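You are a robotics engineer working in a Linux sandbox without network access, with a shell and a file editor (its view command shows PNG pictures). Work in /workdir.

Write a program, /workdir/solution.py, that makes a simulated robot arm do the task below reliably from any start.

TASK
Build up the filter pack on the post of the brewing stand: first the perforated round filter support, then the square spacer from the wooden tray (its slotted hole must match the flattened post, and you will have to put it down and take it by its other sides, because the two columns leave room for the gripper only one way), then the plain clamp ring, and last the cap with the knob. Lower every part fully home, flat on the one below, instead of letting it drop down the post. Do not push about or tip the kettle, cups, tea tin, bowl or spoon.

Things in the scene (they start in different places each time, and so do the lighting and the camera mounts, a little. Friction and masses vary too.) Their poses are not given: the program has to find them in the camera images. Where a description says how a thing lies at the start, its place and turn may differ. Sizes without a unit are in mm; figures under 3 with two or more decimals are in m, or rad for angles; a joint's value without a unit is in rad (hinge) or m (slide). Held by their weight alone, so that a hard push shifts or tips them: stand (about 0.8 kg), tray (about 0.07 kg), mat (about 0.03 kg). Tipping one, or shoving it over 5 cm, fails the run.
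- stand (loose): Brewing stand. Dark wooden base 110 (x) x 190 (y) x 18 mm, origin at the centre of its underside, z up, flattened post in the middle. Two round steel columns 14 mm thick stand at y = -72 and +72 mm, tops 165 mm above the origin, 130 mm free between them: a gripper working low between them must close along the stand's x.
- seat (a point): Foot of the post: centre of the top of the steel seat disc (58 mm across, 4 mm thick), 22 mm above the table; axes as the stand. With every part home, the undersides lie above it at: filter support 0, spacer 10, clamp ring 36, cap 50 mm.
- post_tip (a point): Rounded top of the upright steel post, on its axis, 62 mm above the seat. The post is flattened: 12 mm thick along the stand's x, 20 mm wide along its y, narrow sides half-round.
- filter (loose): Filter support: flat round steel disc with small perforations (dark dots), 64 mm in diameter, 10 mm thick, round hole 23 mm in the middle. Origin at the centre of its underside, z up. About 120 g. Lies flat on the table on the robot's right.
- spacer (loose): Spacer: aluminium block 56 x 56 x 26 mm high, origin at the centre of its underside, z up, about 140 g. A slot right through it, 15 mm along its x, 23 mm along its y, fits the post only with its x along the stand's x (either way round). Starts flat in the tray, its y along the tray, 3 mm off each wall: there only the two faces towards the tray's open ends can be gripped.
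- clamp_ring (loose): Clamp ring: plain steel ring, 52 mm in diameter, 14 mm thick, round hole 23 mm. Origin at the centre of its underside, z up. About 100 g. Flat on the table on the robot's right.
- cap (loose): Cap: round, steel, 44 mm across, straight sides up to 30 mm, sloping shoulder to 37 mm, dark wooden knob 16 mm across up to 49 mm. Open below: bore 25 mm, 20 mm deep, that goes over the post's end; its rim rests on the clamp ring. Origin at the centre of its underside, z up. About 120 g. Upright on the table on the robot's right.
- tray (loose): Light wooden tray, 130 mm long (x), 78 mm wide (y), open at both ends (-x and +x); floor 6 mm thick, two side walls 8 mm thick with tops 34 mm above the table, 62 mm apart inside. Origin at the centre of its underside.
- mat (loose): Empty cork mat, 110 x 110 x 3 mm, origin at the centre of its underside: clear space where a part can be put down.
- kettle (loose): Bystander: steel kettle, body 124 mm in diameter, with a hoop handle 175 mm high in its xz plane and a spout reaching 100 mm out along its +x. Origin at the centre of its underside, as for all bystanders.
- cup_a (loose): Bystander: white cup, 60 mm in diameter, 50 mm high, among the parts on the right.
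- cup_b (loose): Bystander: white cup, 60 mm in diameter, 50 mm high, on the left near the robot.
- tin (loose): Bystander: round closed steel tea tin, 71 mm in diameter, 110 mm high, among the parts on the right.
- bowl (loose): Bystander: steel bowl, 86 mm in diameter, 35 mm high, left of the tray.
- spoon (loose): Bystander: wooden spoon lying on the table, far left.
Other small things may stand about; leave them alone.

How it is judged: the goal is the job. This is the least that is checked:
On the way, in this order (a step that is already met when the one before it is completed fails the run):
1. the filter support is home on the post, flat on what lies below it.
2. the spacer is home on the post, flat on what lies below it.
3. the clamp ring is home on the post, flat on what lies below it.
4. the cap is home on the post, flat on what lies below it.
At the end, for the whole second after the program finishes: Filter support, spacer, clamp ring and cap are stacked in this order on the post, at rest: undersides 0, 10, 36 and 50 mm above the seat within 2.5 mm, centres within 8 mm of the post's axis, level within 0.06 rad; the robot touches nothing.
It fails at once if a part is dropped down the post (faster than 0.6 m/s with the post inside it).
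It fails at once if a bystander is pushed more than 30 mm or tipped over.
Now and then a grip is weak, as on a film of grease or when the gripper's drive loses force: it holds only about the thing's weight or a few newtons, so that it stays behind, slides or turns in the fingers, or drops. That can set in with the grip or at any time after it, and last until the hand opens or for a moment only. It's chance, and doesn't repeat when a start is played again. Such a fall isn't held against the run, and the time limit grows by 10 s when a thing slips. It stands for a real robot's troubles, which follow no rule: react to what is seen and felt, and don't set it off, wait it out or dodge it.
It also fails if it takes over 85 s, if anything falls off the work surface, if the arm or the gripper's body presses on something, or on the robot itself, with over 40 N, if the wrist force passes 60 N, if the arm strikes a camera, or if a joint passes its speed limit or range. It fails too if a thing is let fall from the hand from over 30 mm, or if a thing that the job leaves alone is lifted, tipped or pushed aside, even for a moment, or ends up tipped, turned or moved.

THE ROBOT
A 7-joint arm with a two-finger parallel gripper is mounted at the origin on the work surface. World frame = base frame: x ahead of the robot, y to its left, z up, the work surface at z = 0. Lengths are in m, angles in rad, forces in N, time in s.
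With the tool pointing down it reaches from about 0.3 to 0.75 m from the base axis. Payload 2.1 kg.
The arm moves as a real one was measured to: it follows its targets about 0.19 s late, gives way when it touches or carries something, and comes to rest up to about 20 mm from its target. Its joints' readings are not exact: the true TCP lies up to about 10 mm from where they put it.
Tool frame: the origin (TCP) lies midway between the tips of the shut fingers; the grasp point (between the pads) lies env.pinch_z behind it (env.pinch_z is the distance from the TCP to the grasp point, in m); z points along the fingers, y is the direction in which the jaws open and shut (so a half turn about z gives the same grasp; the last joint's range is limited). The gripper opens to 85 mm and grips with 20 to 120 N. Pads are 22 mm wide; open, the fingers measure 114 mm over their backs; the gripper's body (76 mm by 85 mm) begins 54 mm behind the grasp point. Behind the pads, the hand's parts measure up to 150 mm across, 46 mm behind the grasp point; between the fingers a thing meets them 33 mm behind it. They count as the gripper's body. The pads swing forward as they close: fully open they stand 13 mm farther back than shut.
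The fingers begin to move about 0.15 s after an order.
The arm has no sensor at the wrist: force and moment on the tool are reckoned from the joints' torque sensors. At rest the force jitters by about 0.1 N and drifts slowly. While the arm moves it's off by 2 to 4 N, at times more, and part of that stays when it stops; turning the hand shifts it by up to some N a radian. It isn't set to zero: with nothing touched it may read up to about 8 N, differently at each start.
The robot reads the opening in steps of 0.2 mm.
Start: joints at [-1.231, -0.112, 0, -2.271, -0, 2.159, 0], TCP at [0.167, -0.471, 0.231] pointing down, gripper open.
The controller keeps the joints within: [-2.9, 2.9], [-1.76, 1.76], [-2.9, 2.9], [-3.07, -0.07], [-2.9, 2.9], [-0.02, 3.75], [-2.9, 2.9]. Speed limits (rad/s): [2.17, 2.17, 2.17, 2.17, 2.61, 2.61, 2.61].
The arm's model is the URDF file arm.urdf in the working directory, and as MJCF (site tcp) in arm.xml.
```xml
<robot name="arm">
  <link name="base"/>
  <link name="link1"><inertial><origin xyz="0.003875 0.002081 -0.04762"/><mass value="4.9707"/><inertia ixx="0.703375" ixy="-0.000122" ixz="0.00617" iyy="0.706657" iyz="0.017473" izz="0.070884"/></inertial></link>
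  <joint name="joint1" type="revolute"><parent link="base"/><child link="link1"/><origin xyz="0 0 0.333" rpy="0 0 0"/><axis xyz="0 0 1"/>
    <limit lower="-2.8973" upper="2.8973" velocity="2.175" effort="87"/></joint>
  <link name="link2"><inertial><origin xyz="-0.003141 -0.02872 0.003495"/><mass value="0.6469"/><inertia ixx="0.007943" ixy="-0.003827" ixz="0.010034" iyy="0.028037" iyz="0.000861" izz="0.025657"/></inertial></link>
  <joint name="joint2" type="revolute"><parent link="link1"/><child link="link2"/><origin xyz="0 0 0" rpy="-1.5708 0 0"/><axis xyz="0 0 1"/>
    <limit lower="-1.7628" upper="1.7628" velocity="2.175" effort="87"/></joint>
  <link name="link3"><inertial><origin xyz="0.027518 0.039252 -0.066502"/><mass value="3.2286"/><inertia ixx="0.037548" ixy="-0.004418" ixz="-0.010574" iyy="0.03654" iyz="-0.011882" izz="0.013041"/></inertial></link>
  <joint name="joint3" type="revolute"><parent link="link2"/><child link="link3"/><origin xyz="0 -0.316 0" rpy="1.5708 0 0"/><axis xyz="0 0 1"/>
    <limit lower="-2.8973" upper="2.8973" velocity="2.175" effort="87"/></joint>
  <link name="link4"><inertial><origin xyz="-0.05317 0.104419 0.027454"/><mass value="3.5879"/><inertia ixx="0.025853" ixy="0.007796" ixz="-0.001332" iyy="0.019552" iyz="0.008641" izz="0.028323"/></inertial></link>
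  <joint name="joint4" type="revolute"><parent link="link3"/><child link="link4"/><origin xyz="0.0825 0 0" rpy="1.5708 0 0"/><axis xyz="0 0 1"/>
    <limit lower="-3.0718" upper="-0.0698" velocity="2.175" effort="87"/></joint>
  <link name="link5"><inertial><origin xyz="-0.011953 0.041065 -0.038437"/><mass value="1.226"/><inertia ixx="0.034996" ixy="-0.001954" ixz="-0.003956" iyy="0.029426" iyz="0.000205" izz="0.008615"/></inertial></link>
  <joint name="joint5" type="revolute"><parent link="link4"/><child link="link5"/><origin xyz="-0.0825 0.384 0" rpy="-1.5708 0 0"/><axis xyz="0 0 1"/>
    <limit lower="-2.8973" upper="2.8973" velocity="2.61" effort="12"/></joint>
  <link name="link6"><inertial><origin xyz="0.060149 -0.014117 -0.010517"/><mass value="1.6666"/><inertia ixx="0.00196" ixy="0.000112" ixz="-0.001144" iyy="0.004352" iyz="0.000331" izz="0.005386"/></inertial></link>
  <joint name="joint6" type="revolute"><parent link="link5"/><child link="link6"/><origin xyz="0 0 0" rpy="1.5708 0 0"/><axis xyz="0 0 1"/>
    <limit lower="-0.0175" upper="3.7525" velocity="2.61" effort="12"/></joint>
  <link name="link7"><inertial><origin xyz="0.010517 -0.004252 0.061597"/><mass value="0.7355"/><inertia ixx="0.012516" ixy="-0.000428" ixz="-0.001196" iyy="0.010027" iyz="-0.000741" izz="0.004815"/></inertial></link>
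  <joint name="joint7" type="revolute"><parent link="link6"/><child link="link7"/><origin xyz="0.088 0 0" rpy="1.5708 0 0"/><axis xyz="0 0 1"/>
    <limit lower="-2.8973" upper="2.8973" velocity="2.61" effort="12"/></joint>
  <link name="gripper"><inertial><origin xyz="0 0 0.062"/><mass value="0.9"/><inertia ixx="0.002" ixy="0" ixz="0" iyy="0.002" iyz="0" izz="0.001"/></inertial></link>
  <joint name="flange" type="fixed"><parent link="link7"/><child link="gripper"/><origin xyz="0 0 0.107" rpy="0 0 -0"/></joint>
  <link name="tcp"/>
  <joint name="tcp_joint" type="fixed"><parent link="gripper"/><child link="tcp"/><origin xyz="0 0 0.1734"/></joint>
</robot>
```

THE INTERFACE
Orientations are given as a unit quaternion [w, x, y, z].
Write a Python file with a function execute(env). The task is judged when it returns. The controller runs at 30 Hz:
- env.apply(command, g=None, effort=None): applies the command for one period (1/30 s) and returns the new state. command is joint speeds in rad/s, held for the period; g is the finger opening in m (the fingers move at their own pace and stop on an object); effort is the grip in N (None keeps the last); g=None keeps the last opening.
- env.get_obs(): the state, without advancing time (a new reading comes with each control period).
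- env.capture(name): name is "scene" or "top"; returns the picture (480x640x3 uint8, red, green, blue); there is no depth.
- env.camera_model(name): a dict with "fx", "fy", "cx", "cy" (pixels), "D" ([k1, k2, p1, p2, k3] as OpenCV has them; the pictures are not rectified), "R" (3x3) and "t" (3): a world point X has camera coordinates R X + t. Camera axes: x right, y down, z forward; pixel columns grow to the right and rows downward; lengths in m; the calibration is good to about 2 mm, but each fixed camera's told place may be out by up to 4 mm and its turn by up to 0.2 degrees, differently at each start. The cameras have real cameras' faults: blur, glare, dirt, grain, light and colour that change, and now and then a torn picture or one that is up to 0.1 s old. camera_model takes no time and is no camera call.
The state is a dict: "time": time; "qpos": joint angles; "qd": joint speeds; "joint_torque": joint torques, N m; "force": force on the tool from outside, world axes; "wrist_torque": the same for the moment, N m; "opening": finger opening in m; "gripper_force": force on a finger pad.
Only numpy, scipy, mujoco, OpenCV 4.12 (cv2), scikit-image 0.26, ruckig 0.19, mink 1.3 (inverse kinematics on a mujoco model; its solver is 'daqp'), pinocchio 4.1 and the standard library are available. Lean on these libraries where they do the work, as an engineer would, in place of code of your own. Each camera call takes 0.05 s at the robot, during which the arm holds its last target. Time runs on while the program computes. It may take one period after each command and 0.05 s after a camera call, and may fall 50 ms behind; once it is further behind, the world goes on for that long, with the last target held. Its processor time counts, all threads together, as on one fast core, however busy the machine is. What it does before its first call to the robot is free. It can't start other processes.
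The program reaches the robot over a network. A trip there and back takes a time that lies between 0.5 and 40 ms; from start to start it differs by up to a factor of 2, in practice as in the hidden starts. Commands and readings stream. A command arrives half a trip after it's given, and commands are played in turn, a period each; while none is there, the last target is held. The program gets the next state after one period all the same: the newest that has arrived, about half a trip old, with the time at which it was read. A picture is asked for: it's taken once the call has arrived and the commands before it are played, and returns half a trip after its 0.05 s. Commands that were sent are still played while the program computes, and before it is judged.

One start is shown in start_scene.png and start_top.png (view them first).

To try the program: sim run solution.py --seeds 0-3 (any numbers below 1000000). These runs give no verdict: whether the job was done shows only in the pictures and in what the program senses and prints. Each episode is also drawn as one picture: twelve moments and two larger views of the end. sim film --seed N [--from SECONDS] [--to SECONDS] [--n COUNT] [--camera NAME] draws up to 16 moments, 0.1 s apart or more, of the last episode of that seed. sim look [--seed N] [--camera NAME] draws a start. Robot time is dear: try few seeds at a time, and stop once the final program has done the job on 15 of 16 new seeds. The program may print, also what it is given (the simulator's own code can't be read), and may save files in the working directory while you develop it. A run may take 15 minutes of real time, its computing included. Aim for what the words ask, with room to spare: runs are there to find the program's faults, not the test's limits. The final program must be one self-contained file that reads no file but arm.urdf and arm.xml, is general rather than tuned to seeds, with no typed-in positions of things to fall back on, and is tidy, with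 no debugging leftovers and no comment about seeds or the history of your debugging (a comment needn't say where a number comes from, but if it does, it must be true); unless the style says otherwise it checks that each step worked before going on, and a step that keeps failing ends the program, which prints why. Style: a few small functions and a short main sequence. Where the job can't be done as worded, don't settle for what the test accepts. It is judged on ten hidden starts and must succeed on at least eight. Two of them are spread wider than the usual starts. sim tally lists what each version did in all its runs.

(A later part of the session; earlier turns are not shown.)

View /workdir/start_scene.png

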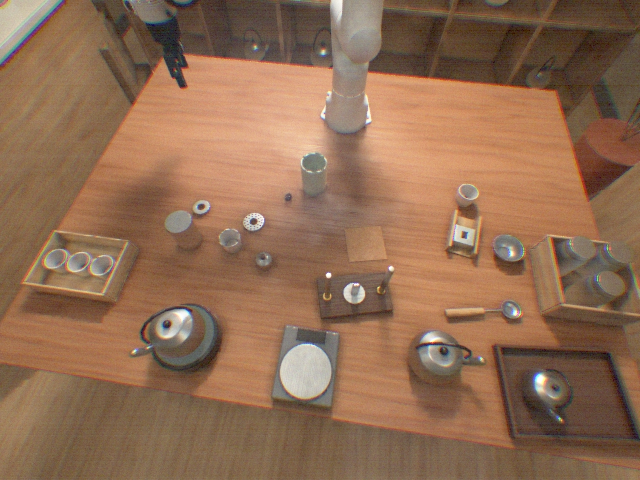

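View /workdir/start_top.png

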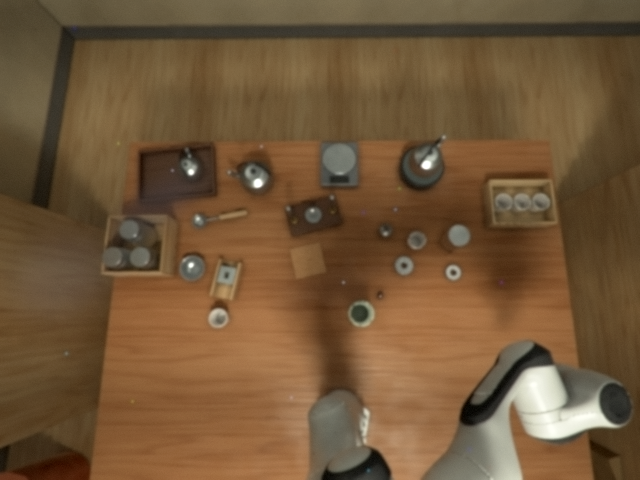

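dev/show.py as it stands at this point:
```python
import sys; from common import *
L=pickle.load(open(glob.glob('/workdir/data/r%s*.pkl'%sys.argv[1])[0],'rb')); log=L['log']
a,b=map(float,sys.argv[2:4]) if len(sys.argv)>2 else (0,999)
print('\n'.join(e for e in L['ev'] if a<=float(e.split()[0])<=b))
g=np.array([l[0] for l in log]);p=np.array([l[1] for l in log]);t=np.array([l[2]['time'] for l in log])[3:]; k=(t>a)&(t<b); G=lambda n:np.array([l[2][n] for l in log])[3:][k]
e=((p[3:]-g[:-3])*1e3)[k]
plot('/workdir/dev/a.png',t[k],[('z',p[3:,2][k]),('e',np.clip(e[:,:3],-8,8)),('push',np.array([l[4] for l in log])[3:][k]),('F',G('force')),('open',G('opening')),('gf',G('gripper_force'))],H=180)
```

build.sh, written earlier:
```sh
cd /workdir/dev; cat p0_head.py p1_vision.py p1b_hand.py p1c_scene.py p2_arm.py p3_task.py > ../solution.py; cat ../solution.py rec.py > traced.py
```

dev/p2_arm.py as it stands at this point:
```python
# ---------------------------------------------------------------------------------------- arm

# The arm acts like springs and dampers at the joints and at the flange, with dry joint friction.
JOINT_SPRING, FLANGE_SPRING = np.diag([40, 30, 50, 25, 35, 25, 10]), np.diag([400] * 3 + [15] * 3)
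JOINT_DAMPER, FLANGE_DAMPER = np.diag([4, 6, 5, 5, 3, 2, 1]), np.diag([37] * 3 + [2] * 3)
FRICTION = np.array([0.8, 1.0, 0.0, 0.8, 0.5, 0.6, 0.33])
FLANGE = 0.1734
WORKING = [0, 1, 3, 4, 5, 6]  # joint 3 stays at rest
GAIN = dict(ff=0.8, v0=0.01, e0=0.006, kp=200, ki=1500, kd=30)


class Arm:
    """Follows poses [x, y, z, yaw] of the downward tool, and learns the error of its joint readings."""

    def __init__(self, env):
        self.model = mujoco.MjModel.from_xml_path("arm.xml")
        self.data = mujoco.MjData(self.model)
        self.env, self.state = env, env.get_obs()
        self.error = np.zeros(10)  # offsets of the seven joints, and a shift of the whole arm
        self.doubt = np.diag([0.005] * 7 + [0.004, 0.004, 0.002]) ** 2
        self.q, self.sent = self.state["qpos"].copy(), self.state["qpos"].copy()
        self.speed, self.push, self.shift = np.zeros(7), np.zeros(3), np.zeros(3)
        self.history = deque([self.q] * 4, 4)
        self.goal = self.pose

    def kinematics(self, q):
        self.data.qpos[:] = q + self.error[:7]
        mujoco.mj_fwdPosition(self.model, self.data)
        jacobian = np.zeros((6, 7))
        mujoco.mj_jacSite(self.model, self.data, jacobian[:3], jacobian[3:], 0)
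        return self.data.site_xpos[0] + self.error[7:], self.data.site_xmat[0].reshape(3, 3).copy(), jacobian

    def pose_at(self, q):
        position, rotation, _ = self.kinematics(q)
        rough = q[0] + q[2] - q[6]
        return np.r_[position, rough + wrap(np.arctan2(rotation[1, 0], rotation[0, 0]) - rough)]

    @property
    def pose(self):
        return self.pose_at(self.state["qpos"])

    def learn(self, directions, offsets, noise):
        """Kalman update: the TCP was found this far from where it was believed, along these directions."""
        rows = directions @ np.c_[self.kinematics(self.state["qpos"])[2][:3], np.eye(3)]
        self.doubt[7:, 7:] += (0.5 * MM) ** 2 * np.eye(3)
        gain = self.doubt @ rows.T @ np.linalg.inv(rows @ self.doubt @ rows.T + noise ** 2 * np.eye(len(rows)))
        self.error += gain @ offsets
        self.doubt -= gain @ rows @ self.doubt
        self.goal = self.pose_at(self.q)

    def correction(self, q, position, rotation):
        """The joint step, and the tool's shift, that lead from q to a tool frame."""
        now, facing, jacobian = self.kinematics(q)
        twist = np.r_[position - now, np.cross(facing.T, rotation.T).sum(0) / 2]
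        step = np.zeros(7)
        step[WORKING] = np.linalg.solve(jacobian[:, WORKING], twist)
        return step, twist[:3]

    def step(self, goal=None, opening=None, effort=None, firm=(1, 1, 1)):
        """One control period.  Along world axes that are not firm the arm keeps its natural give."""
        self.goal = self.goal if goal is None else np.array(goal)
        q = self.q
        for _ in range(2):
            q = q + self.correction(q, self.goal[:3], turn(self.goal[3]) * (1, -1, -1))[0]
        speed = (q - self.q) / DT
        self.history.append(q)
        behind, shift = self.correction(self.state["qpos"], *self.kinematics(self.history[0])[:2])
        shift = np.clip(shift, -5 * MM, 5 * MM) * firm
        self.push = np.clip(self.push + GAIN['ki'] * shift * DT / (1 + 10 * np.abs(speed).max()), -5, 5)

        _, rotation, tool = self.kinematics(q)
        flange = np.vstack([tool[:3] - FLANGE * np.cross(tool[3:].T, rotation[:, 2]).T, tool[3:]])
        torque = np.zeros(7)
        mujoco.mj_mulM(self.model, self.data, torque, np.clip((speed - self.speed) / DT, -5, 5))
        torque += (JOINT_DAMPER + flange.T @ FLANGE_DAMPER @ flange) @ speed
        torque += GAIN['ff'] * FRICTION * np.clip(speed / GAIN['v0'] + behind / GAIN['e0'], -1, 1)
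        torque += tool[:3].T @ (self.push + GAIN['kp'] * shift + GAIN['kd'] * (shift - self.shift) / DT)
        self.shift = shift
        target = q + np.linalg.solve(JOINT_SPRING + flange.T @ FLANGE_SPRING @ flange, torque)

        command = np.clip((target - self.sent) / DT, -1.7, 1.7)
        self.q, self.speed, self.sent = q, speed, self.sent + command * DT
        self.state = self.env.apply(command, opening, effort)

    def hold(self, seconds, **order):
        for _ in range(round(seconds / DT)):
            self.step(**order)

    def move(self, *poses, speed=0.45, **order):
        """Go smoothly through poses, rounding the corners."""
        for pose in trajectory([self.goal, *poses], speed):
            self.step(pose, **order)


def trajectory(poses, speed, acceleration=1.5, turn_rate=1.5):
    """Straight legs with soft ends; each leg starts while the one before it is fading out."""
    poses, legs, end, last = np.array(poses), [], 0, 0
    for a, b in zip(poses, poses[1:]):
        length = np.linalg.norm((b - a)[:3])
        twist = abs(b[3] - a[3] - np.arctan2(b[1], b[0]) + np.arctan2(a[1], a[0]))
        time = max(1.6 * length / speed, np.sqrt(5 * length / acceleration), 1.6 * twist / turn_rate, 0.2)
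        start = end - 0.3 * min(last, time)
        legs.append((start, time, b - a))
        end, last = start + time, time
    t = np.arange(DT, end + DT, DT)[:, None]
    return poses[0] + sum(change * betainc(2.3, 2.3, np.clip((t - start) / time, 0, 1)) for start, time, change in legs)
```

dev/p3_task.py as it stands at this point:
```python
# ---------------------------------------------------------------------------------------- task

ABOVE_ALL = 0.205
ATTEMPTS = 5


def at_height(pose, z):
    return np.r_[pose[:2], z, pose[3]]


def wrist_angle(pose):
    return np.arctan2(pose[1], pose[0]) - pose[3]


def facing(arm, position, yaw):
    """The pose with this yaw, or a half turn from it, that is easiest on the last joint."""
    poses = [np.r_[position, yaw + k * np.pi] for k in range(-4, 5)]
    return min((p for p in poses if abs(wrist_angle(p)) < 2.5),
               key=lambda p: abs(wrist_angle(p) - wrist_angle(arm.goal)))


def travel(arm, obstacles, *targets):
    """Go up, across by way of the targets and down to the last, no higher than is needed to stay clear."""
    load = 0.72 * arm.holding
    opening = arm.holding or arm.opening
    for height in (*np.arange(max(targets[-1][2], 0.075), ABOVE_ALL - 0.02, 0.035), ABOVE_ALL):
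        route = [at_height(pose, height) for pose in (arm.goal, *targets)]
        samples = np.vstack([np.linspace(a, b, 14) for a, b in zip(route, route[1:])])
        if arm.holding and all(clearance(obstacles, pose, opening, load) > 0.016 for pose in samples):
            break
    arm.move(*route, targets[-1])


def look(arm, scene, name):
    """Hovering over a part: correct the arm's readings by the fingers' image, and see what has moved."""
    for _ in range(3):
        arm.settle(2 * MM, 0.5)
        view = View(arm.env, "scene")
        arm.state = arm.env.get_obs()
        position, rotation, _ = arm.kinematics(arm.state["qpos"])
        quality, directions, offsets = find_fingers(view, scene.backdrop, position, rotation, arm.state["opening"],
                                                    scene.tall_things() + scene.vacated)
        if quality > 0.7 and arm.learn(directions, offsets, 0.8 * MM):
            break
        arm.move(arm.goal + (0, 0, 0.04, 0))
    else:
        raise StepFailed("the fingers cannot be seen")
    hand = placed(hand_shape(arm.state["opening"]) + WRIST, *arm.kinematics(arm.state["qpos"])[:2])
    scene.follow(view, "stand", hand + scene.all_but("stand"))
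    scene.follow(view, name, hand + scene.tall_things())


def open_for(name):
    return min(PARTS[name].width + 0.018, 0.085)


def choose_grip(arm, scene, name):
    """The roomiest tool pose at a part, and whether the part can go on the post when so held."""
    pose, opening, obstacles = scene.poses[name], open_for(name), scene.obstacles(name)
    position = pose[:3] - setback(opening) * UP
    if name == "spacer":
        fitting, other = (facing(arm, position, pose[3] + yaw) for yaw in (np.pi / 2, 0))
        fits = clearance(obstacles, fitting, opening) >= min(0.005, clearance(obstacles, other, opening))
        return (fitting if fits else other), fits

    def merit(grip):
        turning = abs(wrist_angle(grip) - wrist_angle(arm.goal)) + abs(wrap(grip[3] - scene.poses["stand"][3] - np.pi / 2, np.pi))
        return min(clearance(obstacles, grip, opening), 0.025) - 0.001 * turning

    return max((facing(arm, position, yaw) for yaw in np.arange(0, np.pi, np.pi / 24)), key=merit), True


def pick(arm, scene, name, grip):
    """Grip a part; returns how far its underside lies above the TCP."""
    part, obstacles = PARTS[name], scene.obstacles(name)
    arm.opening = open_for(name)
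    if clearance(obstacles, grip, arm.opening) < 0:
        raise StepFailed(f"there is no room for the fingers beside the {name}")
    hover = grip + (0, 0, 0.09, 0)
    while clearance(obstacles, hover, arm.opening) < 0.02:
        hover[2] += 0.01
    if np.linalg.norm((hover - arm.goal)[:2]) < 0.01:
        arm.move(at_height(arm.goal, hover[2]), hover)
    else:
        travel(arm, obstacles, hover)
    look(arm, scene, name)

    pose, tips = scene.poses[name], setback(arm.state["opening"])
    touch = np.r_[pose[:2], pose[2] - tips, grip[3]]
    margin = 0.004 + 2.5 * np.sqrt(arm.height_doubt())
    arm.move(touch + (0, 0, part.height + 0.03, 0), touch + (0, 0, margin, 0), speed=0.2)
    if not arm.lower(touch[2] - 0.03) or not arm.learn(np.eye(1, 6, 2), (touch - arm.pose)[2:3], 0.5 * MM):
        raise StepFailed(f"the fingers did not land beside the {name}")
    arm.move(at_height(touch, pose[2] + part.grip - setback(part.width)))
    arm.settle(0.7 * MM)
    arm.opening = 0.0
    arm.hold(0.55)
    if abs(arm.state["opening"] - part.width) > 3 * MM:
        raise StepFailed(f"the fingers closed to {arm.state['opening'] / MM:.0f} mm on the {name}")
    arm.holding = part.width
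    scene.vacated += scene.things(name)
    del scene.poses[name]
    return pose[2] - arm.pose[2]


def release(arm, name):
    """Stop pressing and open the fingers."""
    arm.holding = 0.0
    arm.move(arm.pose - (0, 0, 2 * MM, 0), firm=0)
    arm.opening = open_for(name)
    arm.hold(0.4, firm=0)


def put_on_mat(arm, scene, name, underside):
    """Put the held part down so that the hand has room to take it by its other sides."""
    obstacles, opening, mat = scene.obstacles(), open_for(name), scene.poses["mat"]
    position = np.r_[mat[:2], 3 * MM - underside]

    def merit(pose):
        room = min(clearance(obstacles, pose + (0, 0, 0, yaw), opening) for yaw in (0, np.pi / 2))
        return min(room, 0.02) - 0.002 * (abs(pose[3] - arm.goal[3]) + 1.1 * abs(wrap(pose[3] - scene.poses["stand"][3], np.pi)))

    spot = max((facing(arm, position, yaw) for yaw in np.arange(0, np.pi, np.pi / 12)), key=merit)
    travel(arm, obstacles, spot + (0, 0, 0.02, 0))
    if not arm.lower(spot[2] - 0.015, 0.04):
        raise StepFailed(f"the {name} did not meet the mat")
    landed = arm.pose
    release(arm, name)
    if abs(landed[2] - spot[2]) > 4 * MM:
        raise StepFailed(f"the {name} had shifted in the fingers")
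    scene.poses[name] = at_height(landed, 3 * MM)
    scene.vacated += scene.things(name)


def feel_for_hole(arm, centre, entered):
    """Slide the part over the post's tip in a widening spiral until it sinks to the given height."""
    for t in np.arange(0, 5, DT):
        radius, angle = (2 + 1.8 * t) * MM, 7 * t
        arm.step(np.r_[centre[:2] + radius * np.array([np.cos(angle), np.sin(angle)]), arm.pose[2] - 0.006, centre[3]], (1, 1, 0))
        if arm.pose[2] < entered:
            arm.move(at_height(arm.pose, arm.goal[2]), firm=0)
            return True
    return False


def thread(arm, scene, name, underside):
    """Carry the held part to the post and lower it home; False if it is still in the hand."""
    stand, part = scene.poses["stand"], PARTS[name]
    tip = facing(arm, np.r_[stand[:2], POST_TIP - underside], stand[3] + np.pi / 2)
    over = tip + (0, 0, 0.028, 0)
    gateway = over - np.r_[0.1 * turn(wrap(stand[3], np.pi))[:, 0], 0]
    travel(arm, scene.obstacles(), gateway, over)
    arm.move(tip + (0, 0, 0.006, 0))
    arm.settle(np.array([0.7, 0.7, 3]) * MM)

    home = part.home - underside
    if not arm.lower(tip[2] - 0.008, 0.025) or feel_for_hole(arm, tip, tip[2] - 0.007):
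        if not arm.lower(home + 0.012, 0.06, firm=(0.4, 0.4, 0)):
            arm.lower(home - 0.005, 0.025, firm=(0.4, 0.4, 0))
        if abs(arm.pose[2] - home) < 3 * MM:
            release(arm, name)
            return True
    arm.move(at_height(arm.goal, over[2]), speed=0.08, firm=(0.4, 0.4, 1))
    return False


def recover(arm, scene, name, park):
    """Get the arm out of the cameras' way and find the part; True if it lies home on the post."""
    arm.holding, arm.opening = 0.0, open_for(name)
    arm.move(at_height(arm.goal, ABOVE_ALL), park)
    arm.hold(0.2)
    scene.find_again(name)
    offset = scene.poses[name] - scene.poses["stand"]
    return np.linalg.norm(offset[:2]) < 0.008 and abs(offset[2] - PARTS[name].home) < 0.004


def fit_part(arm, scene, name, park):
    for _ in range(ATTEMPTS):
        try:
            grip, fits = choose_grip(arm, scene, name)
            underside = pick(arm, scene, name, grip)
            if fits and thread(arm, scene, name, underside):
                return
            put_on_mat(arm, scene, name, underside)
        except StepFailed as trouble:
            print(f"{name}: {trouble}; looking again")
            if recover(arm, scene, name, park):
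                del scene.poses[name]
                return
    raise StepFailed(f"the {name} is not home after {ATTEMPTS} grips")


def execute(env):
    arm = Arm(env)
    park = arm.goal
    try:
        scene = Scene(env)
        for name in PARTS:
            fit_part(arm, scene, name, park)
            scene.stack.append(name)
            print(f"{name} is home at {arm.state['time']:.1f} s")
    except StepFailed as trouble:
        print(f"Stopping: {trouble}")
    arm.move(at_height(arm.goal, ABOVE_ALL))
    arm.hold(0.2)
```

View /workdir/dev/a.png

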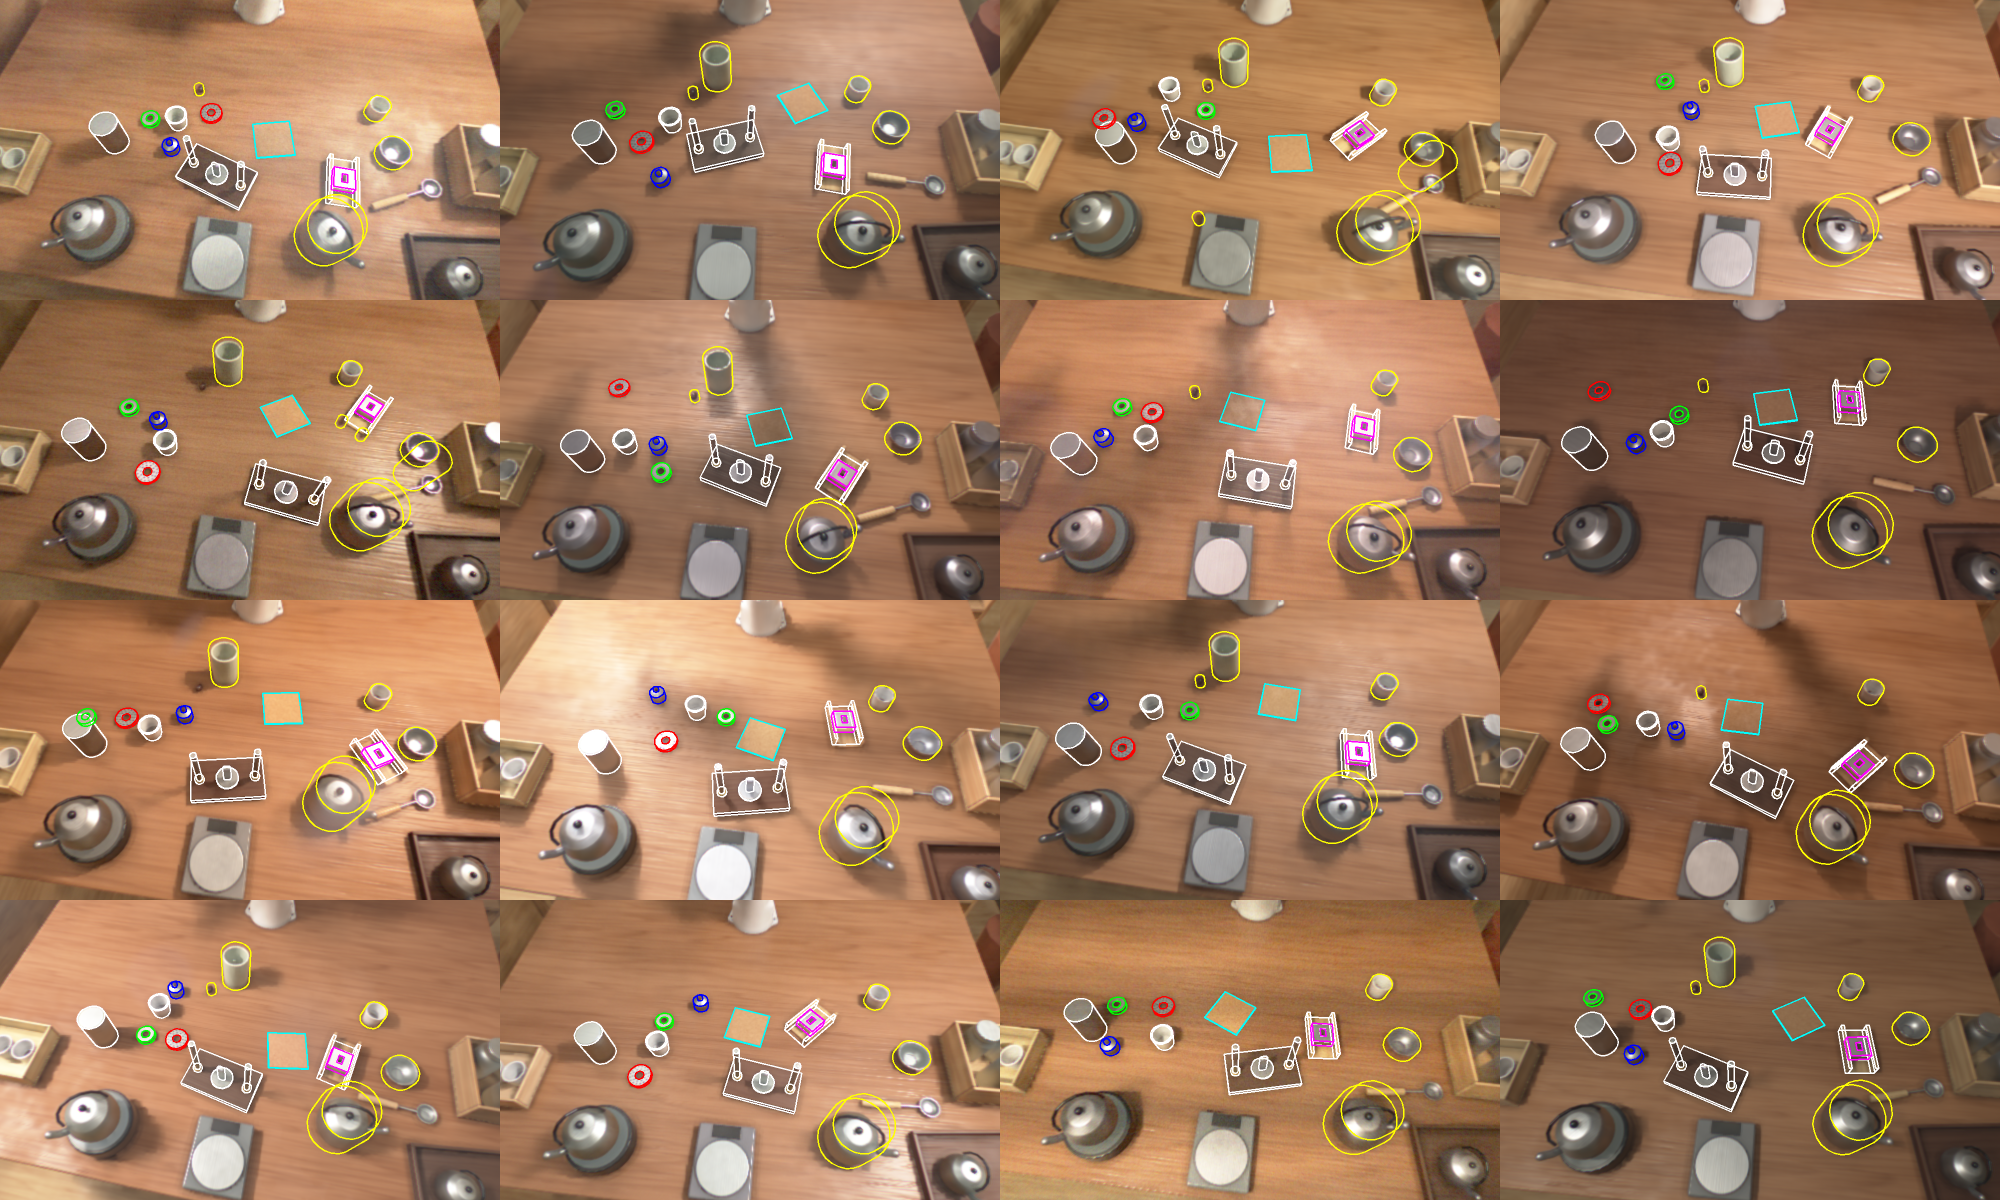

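```bash
cd /workdir/dev; python - <<'E'
s=open('p2_arm.py').read()
s=s.replace('''    def learn(''','''    def sensitivity(self):
        """The twist of the tool per unit of each error."""
        return np.c_[self.kinematics(self.state["qpos"])[2], np.eye(6, 3)]

    def height_doubt(self):
        row = self.sensitivity()[2]
        return np.sqrt(row @ self.doubt @ row)

    def learn(''').replace('directions @ np.c_[self.kinematics(self.state["qpos"])[2], np.eye(6, 3)]','directions @ self.sensitivity()')
open('p2_arm.py','w').write(s)
E
sed -i 's/np.sqrt(arm.height_doubt())/arm.height_doubt()/' p3_task.py; sed -i '/except BaseException/d' rec.py; sh build.sh; cd ..; wc -l solution.py; time sim run dev/traced.py --seeds 13; python dev/show.py 1005209
```

View /workdir/dev/a.png

View /workdir/pics/film_20_13.png

```text
818 solution.py
seed 13: ran (51.93 s, 2.07 s of it while the program computed)
  peaks (forces smoothed over 0.04 s; joint_speed as a share of its limit): {'wrist_N': 9.92, 'joint_speed': 0.48}
  printed:
    filter: the fingers closed to 61 mm on the filter; looking again
    filter: the fingers closed to 61 mm on the filter; looking again
    filter: the fingers closed to 60 mm on the filter; looking again
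    filter: the fingers closed to 60 mm on the filter; looking again
    filter: the fingers closed to 61 mm on the filter; looking again
    Stopping: the filter is not home after 5 grips
    log 1005209 spirals 0
seed 13 drawn, picture: /workdir/pics/film_20_13.png
1 run
4.6 fingers 0.94
4.6 learn True [ 6.2  0.1 -0.7]
4.6 refine 8 0.88 [-0.   0.   0.  -0.4]
6.1 lower True [ 659.5 -258.1  -12.5 -790.9] floor -41.8 dev [ 0.9 -0.2  9.2 -5.5]
6.1 learn True [0.6]
11.0 refine 8 0.89 [ 0.  -0.   0.  -0.7]
11.0 search filter 0.93 [ 660. -255.    0.    0.]
11.1 search filter 0.40 [489.  -6.   3.   0.]
11.1 search filter 0.36 [495. 162.   6.   0.]
11.1 search filter 0.50 [618. 147.  18.   0.]
11.1 refine 3 0.81 [-0.4  0.5  0.   0. ]
11.1 == recover False open 82.1
14.5 fingers 0.93
14.5 learn True [ 0.8  0.2 -0.8]
14.5 refine 8 0.88 [-0.   0.   0.  -0.3]
14.5 refine 3 0.80 [-0.4 -0.   0.   0. ]
15.8 lower True [ 660.4 -254.8  -11.8 -529.1] floor -41.8 dev [ 0.9 -0.3  9.4 -5.5]
15.8 learn True [-0.1]
20.8 refine 8 0.88 [ 0. -0.  0. -1.]
20.8 search filter 0.93 [ 660. -249.    0.    0.]
20.8 search filter 0.36 [489.  -3.   3.   0.]
20.8 search filter 0.36 [495. 162.   6.   0.]
20.9 search filter 0.52 [615. 150.  18.   0.]
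20.9 refine 3 0.80 [-0.3 -1.   0.   0. ]
20.9 == recover False open 82.1
24.2 fingers 0.94
24.2 learn True [-0.1  0.2 -0.1]
24.3 refine 8 0.88 [ 0.   0.   0.  -0.1]
24.3 refine 3 0.80 [-0.4 -0.   0.   0. ]
25.6 lower True [ 660.5 -250.4  -11.8 -528.1] floor -41.8 dev [ 0.9 -0.4  9.5 -4.5]
25.6 learn True [-0.]
30.5 refine 8 0.89 [ 0.  -0.   0.  -0.6]
30.5 search filter 0.92 [ 660. -246.    0.    0.]
30.6 search filter 0.38 [492.  -3.   3.   0.]
30.6 search filter 0.35 [495. 162.   6.   0.]
30.7 search filter 0.52 [615. 147.  18.   0.]
30.7 refine 3 0.80 [0.5 0.5 0.  0. ]
30.7 == recover False open 82.1
34.0 fingers 0.92
34.0 learn True [ 0.7  0.2 -0.4]
34.0 refine 8 0.88 [-0.  0.  0.  0.]
34.0 refine 3 0.82 [-0.3  0.1  0.   0. ]
35.3 lower True [ 661.3 -245.8  -11.8 -398. ] floor -41.8 dev [ 0.9 -0.3  9.6 -5.3]
35.3 learn True [-0.]
40.2 refine 8 0.89 [ 0.  -0.   0.  -0.7]
40.2 search filter 0.93 [ 660. -240.    0.    0.]
40.3 search filter 0.41 [489.  -6.   3.   0.]
40.3 search filter 0.36 [495. 162.   6.   0.]
40.4 search filter 0.48 [618. 150.  18.   0.]
40.4 refine 3 0.80 [-0.4 -0.7  0.   0. ]
40.4 == recover False open 82.1
43.7 fingers 0.94
43.7 learn True [ 1.   0.4 -1. ]
43.7 refine 8 0.88 [ 0.   0.   0.  -0.4]
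43.7 refine 3 0.80 [-0.3  0.   0.   0. ]
45.0 lower True [ 660.4 -241.   -11.8 -267.1] floor -41.8 dev [ 0.9 -0.3  9.6 -5.3]
45.0 learn True [-0.]
50.0 refine 8 0.88 [ 0.  -0.   0.  -0.5]
50.0 search filter 0.93 [ 660. -237.    0.    0.]
50.0 search filter 0.39 [492.  -3.   3.   0.]
50.0 search filter 0.38 [492. 159.   6.   0.]
50.1 search filter 0.53 [615. 147.  18.   0.]
50.1 refine 3 0.80 [-1.7  0.6  0.   0. ]
50.1 == recover False open 82.1

real	1m13.579s
user	0m0.028s
sys	0m0.004s
```

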